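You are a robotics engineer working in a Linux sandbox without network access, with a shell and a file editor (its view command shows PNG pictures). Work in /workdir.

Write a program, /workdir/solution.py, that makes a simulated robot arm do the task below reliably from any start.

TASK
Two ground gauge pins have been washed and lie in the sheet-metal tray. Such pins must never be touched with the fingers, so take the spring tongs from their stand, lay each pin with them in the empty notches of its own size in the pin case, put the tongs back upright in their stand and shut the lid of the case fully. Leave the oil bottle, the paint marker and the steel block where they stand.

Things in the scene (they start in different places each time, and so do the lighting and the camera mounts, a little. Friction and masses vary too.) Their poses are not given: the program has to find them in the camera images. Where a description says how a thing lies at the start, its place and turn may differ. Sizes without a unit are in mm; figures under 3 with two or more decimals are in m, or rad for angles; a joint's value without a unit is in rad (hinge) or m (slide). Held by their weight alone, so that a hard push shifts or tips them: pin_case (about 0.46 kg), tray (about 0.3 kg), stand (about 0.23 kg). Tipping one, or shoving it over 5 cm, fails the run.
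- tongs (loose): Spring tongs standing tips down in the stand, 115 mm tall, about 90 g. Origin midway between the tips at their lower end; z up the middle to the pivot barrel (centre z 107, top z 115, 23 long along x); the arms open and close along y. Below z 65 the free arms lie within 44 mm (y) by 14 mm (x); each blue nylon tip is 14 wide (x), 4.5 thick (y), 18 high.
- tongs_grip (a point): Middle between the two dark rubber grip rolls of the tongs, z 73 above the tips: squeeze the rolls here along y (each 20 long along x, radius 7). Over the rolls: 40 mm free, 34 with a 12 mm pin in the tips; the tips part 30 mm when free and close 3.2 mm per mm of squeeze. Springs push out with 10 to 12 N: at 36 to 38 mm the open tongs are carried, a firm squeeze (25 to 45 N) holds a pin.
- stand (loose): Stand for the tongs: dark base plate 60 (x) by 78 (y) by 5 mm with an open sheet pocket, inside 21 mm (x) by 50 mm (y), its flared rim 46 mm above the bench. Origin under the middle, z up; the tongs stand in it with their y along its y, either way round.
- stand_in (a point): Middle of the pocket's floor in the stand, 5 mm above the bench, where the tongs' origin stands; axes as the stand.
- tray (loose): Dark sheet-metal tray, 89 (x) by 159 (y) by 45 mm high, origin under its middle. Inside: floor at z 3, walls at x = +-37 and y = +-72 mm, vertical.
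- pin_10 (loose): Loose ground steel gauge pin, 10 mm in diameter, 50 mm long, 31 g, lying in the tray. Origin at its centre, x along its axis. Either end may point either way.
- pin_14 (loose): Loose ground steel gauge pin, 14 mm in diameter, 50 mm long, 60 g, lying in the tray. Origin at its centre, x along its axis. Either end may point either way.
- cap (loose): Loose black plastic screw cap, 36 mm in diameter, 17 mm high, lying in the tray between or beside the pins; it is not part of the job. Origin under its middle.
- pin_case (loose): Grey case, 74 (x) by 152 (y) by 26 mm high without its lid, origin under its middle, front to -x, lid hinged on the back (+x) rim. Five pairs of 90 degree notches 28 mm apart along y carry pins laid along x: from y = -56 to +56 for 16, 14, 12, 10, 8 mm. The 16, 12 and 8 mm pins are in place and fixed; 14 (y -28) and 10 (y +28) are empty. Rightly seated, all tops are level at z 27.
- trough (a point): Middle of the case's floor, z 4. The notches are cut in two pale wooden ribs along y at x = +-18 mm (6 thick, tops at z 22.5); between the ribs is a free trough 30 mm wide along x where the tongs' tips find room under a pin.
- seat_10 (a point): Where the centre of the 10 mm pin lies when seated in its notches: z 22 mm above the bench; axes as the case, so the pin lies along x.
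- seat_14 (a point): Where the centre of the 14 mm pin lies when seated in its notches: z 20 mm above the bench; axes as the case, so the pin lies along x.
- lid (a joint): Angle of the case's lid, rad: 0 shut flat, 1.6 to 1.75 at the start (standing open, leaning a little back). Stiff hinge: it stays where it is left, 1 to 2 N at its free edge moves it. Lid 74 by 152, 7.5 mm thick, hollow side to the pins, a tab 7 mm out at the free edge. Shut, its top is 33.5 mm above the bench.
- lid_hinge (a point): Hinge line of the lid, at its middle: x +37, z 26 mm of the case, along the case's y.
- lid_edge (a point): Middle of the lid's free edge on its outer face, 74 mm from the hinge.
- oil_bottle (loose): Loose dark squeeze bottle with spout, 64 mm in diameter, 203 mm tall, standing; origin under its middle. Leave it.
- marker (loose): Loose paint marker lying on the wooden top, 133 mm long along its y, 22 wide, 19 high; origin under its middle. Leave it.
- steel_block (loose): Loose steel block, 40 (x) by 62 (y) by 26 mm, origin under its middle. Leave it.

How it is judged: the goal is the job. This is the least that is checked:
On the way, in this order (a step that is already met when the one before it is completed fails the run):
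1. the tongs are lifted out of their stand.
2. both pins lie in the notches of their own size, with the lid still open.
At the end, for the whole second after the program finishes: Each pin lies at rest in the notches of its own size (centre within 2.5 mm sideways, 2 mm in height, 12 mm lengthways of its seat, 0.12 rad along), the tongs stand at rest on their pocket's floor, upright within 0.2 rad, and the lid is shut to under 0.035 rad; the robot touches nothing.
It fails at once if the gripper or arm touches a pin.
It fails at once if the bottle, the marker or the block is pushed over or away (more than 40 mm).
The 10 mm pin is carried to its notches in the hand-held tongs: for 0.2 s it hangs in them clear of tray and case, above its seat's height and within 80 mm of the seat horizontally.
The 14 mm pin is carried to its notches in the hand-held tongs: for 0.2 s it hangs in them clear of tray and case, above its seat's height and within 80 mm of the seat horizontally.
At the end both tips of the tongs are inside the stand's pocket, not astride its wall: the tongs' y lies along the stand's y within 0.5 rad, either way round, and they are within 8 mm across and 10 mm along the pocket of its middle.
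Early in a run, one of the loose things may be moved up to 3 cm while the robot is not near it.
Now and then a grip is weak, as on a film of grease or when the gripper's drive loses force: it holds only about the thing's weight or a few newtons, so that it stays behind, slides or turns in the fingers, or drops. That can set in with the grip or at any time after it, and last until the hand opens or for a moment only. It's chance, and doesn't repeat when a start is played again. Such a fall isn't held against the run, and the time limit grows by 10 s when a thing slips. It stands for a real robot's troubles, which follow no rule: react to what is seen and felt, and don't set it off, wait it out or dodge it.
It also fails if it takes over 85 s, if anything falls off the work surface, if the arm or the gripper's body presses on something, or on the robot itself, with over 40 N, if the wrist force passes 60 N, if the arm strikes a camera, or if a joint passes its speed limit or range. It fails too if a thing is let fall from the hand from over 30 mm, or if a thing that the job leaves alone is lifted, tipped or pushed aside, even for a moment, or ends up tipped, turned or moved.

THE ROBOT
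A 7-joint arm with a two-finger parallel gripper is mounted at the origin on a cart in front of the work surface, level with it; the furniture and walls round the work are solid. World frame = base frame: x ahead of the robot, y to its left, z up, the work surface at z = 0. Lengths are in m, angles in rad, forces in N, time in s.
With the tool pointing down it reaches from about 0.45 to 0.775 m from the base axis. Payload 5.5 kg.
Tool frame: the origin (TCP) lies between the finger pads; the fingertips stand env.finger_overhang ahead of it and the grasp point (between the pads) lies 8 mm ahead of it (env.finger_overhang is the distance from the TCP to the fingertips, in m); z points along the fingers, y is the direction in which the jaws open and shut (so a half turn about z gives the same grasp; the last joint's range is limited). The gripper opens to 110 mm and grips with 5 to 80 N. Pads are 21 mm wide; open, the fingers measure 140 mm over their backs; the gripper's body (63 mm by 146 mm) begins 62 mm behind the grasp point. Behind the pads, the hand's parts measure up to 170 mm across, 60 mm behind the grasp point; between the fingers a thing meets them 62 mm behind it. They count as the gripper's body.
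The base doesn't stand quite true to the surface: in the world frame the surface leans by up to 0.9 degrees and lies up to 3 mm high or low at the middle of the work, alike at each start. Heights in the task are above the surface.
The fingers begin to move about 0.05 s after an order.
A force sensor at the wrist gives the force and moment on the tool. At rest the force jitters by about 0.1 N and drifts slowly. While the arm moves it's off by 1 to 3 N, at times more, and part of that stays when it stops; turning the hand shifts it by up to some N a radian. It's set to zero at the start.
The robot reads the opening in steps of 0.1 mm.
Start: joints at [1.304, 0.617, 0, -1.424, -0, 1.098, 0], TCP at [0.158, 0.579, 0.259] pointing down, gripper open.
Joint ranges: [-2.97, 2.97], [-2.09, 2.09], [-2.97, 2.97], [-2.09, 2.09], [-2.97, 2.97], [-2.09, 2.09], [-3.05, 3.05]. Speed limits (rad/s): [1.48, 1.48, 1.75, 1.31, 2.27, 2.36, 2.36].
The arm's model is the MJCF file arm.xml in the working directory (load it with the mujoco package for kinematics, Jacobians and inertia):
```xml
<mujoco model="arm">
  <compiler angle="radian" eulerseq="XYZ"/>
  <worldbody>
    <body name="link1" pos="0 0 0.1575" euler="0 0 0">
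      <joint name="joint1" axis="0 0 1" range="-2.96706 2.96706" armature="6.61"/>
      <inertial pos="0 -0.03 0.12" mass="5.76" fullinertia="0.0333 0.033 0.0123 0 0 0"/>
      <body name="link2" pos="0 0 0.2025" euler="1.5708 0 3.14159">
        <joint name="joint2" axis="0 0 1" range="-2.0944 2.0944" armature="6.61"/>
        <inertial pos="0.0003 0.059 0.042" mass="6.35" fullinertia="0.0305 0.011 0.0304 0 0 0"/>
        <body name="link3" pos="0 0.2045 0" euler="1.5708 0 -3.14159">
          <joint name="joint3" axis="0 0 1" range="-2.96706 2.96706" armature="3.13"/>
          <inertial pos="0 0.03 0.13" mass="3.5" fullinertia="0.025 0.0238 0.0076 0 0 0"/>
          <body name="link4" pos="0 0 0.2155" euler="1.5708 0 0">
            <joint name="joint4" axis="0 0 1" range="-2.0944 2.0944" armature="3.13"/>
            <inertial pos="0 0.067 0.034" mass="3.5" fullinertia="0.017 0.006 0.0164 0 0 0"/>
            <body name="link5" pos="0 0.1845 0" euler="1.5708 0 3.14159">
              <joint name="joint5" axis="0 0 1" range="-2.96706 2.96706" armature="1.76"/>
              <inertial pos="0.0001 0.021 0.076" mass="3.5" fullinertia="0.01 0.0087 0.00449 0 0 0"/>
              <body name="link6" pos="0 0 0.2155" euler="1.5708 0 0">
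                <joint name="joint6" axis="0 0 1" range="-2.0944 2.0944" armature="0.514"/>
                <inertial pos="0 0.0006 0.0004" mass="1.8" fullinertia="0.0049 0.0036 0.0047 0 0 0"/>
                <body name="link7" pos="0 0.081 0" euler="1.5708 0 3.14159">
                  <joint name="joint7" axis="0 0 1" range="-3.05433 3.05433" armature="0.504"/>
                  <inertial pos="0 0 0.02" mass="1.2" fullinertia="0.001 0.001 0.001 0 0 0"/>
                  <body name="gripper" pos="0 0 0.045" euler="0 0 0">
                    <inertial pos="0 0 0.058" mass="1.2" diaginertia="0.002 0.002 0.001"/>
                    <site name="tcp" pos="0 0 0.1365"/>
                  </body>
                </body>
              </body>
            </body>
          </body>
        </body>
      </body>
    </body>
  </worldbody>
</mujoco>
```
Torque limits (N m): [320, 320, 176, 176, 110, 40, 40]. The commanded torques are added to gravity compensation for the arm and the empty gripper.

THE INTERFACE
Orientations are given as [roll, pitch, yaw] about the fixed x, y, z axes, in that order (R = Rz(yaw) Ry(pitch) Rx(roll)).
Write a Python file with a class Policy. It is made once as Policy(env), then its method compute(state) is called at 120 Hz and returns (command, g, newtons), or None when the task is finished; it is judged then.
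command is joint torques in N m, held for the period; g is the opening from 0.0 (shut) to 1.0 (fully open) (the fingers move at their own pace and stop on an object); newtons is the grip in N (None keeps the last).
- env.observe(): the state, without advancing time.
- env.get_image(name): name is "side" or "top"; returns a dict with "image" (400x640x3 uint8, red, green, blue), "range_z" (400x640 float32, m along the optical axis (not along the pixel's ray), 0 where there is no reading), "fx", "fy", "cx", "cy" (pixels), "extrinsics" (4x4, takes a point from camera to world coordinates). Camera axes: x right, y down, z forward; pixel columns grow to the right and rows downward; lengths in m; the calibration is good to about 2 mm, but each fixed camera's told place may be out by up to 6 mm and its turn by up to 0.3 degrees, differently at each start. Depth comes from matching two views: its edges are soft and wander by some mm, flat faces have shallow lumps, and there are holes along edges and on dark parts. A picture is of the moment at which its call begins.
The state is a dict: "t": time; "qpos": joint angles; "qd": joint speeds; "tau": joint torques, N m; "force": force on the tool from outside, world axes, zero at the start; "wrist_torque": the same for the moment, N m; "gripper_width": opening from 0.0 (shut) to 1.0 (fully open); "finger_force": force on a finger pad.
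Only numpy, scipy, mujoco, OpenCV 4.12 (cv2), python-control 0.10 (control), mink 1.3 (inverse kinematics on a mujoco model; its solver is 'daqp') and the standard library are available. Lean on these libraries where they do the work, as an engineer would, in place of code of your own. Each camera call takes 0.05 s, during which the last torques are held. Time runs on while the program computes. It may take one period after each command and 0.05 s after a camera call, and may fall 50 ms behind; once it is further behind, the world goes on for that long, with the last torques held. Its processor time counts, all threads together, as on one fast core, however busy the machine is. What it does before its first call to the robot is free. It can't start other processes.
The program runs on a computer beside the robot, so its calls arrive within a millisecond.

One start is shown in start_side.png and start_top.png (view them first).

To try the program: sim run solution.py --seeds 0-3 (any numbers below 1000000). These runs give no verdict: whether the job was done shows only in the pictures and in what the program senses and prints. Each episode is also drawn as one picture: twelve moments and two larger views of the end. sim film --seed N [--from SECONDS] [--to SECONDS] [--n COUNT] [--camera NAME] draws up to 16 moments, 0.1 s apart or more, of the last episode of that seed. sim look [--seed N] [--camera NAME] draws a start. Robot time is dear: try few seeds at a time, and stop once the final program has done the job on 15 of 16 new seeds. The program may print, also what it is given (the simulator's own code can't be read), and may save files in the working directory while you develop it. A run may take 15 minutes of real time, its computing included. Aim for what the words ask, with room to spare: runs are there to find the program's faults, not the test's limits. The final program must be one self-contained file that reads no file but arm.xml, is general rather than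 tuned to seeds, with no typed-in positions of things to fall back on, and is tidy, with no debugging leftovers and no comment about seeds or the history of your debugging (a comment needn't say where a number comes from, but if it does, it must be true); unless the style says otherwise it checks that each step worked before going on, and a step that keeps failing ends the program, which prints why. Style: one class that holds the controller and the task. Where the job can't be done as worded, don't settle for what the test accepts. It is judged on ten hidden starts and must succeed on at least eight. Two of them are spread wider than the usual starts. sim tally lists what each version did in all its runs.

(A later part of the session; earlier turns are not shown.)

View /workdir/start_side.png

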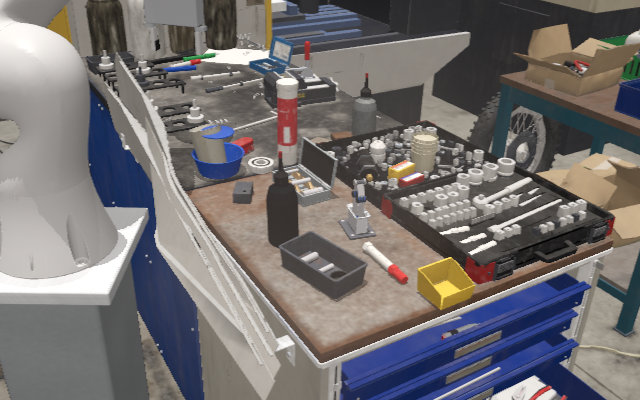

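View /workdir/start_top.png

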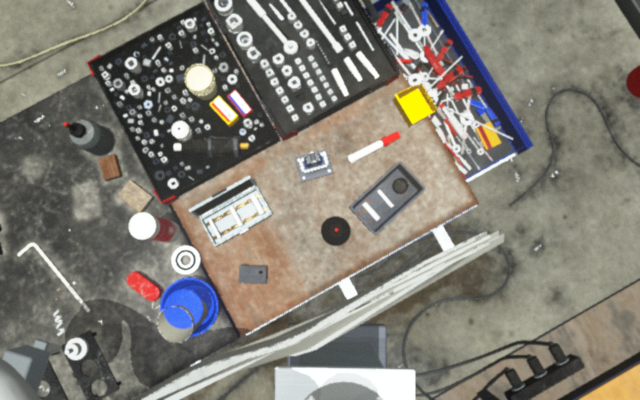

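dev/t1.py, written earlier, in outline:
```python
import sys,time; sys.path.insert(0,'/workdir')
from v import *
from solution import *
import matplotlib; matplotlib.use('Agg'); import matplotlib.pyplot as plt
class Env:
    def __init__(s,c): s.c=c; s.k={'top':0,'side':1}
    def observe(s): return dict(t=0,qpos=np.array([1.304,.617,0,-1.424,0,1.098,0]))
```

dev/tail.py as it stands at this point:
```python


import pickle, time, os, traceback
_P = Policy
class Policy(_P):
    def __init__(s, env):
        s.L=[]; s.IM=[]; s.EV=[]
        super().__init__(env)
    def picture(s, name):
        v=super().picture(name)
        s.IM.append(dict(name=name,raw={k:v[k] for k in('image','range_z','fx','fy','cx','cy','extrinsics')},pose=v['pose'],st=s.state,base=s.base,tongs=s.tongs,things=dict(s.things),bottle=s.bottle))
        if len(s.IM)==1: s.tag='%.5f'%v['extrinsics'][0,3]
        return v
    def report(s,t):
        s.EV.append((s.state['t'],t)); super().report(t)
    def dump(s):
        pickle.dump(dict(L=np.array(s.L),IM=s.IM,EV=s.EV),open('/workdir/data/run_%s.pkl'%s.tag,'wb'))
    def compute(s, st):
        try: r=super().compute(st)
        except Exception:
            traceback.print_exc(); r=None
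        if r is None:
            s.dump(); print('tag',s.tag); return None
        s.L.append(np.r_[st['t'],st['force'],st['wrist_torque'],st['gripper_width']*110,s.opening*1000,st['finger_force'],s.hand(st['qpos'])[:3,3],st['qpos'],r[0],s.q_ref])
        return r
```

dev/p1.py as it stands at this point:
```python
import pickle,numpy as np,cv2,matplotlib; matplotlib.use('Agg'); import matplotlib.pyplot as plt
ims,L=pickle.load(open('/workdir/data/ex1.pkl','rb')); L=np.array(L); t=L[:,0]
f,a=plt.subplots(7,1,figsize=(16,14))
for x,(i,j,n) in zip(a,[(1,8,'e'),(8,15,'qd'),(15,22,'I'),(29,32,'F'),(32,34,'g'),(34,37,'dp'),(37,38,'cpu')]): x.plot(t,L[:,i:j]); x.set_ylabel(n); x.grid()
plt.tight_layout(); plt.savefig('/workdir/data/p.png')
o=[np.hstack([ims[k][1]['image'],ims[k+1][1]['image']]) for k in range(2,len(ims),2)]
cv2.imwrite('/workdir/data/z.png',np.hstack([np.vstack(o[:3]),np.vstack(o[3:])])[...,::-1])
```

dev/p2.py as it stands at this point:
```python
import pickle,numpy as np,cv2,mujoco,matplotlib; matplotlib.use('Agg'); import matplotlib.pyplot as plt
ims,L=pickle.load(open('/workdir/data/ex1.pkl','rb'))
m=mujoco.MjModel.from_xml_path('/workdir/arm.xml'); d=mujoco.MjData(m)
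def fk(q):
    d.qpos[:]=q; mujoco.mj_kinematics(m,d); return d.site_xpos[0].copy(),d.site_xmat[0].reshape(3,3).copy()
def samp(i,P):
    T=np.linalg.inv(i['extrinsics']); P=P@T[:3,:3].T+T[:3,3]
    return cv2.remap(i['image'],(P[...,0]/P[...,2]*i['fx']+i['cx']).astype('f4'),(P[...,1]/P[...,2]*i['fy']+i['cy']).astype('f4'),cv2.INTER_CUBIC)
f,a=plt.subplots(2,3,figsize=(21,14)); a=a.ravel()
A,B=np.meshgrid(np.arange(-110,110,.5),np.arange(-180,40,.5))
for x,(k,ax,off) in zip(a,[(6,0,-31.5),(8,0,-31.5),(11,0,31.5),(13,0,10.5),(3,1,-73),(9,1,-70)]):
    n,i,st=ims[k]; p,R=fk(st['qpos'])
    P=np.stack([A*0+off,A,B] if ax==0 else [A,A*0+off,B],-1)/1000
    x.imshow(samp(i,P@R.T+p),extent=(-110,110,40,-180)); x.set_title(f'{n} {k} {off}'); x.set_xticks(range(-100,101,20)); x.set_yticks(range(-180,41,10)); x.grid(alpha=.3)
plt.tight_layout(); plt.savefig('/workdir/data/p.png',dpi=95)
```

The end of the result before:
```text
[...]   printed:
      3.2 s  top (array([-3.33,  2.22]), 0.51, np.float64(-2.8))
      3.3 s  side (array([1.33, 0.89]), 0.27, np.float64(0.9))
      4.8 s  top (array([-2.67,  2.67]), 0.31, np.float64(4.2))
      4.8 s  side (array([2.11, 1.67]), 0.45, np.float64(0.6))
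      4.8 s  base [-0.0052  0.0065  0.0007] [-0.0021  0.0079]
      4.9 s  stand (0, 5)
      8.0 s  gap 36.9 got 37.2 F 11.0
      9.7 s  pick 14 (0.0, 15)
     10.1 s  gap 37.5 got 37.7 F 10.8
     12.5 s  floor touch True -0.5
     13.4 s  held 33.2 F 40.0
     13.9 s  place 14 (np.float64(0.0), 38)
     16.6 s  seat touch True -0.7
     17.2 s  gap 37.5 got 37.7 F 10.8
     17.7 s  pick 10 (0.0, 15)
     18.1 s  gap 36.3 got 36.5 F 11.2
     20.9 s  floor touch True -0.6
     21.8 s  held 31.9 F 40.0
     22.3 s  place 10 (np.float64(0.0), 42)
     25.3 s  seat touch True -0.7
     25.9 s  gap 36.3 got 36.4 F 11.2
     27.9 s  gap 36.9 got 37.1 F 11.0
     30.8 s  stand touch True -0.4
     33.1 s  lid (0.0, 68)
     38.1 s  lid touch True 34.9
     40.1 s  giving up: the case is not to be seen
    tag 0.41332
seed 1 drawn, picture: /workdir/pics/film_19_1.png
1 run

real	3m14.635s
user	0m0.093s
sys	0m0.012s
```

```bash
cd /workdir; cat > dev/p3.py <<'E'
import sys,pickle,numpy as np,cv2,matplotlib; matplotlib.use('Agg'); import matplotlib.pyplot as plt
D=pickle.load(open('/workdir/data/run_%s.pkl'%sys.argv[1],'rb')); L=D['L']
if len(sys.argv)>2: L=L[(L[:,0]>float(sys.argv[2]))&(L[:,0]<float(sys.argv[3]))]
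t=L[:,0]
f,a=plt.subplots(5,1,figsize=(20,12),sharex=True)
for x,(i,j,n) in zip(a,[(1,4,'F'),(4,7,'T'),(7,9,'w'),(9,10,'ff'),(12,13,'z')]): x.plot(t,L[:,i:j],lw=.8); x.set_ylabel(n); x.grid()
a[2].set_ylim(24,46)
for tt,e in D['EV']:
    if t[0]<tt<t[-1]: a[4].text(tt,0.1,e[:18],rotation=90)
plt.tight_layout(); plt.savefig('/workdir/data/p.png',dpi=95)
E
python dev/p3.py 0.41332; cat > dev/p4.py <<'E'
from t1 import *
D=pickle.load(open('/workdir/data/run_%s.pkl'%sys.argv[1],'rb')); p=Policy(Env(None)); o=[]
for m in D['IM'][3:]:
    v=dict(m['raw'],pose=m['pose']); p.base=m['base']; h=p.hand(m['st']['qpos'])
    if m['name']=='side' or m['st']['t']<5.2: c=apply(h,[0,0,-.03 if m['tongs'] is not None else .04]); r=50
    else: c=m['things']['case'][:3,3]; r=50
    u=p.project(v,c); im=cv2.getRectSubPix(v['image'],(2*r,2*r),tuple(map(float,u.round()+.5))); im=cv2.resize(im,(400,400),interpolation=cv2.INTER_CUBIC)
    if m['name']=='side' and m['tongs'] is not None:
        for q in p.project(v,apply(h@m['tongs'],box(-7,7,-10,10,0,18))): cv2.circle(im,tuple(((q-u.round()+r-.5)*4).round().astype(int).tolist()),2,(255,0,0),-1)
    cv2.putText(im,'%.1f'%m['st']['t'],(5,20),0,.7,(255,255,0),2); o.append(im)
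while len(o)%5: o.append(o[0]*0)
cv2.imwrite('/workdir/data/z.png',np.vstack([np.hstack(o[k:k+5]) for k in range(0,len(o),5)])[...,::-1])
E
python dev/p4.py 0.41332
```

View /workdir/data/p.png

View /workdir/data/z.png

View /workdir/pics/film_19_1.png

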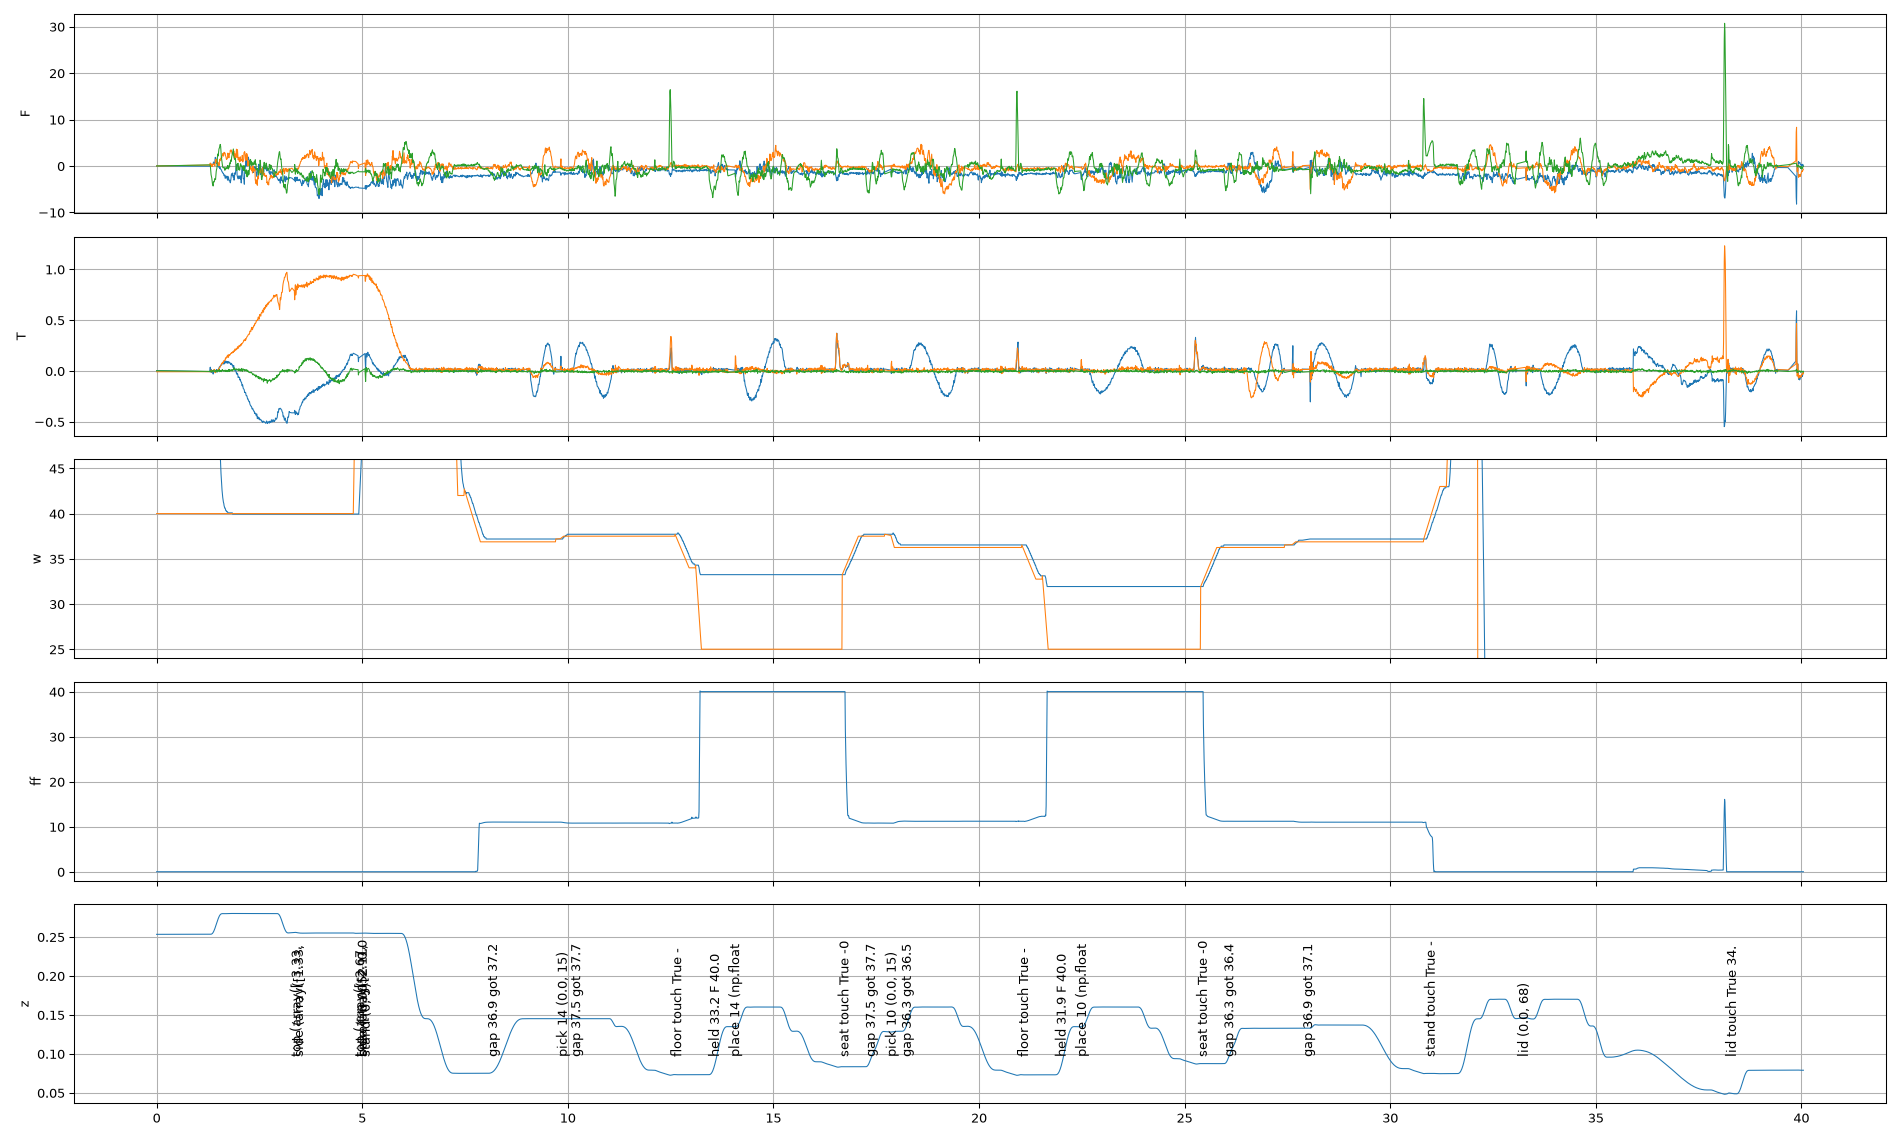

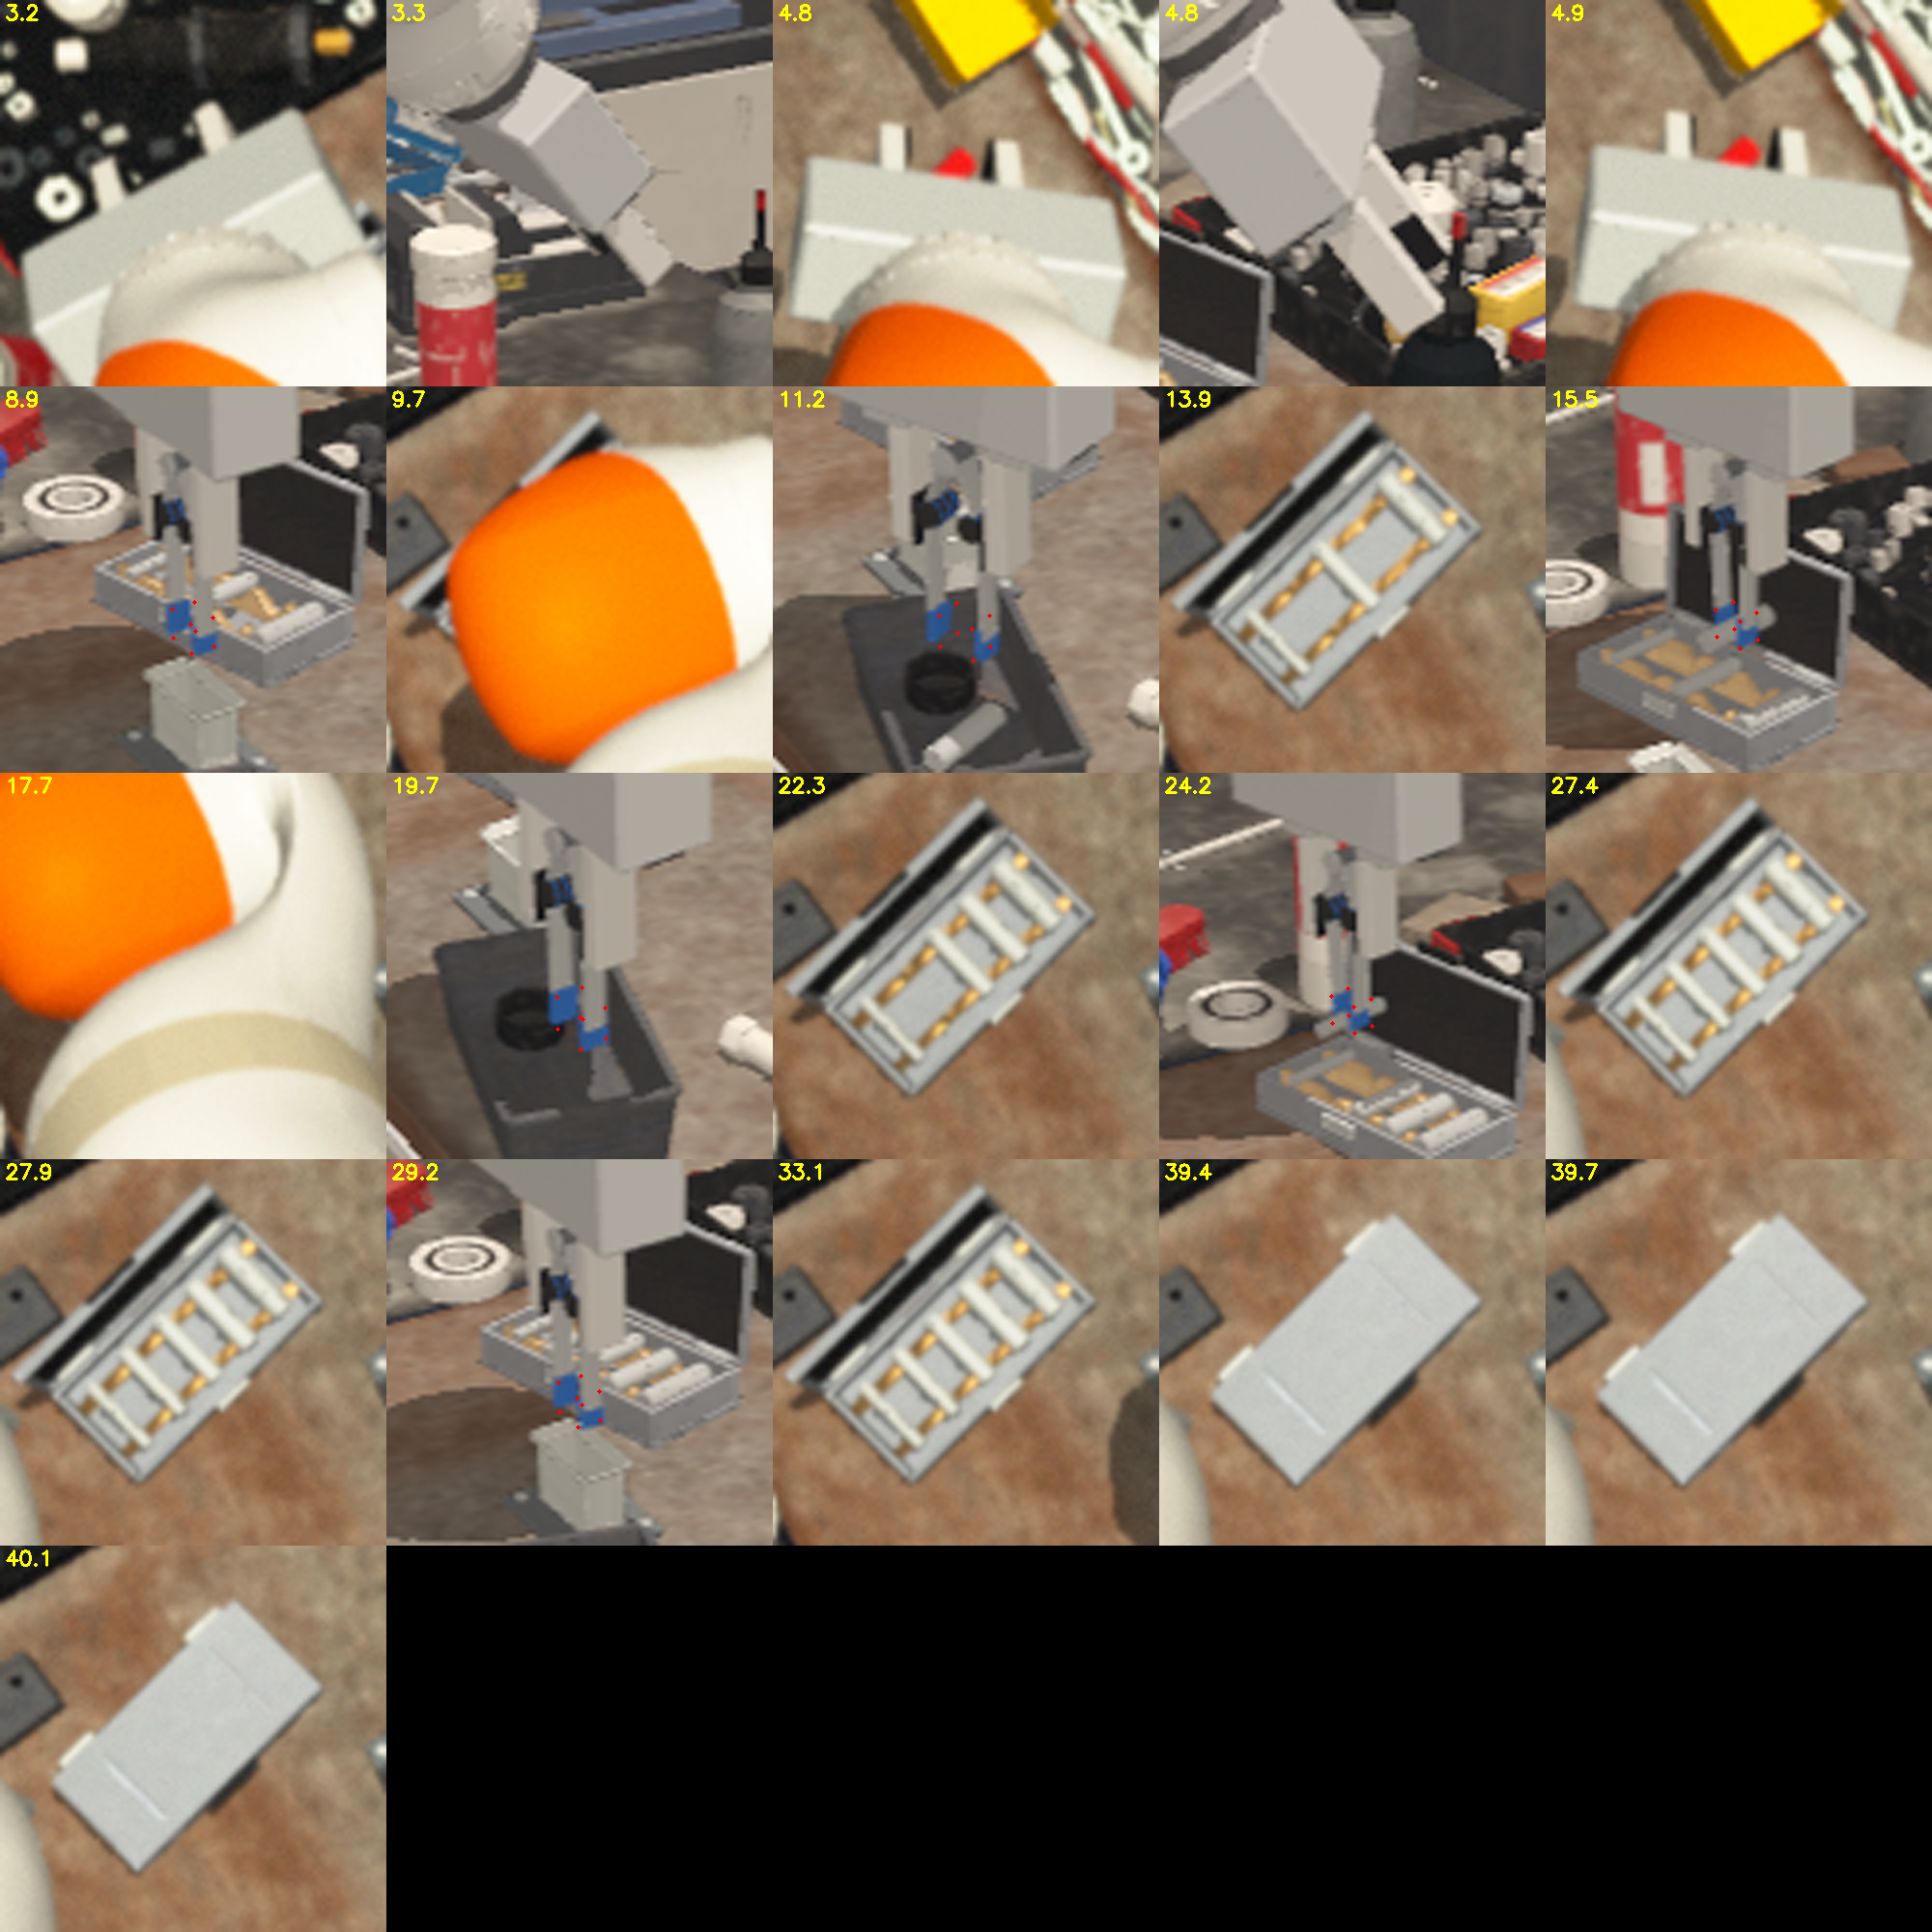

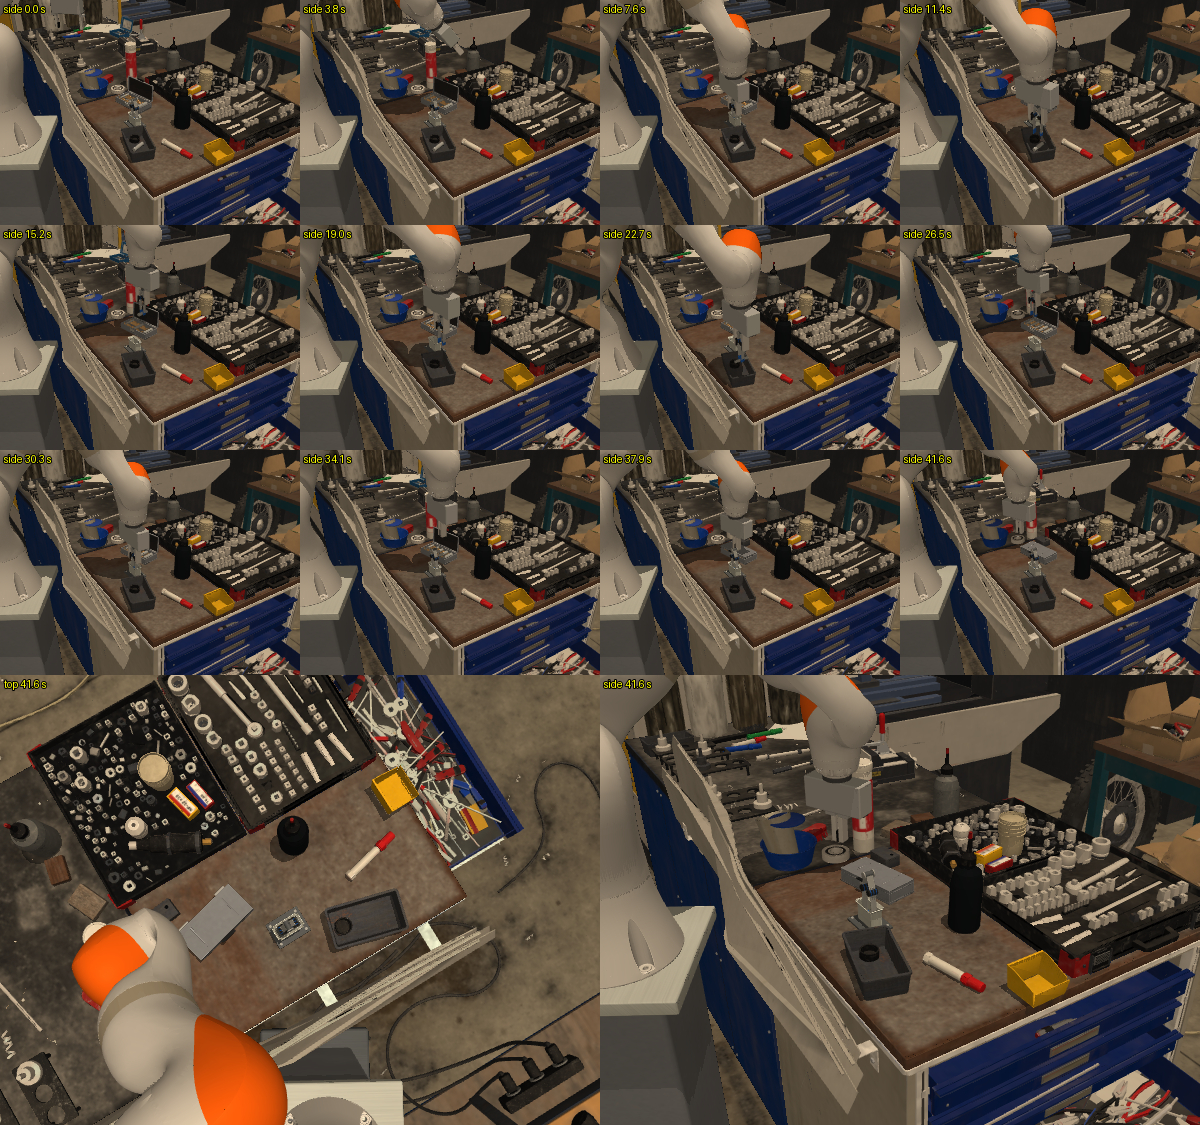

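```bash
cd /workdir; cat > dev/p5.py <<'E'
from t1 import *
D=pickle.load(open('/workdir/data/run_%s.pkl'%sys.argv[1],'rb')); L=D['L']; t=L[:,0]
m=mujoco.MjModel.from_xml_path('/workdir/arm.xml'); d=mujoco.MjData(m)
from scipy.signal import savgol_filter as sg
qr=L[:,27:34]; P=[]
for q in qr: d.qpos[:]=q; mujoco.mj_kinematics(m,d); P.append(d.site_xpos[0].copy())
P=np.array(P); a=np.gradient(np.gradient(P,axis=0),axis=0)*120**2
f,A=plt.subplots(5,1,figsize=(20,14))
for x,(t0,t1) in zip(A,[(6.3,9),(11,14),(15.3,18),(29,32),(35,38.6)]):
    k=(t>t0)&(t<t1); x.plot(t[k],L[k,1:4],lw=.8); x.plot(t[k],-1.2*a[k,2],'k',lw=.8); x.plot(t[k],L[k,4:6]*10,':'); x.set_ylim(-7,9); x.grid()
plt.tight_layout(); plt.savefig('/workdir/data/p.png',dpi=95)
E
python dev/p5.py 0.41332
```

View /workdir/data/p.png

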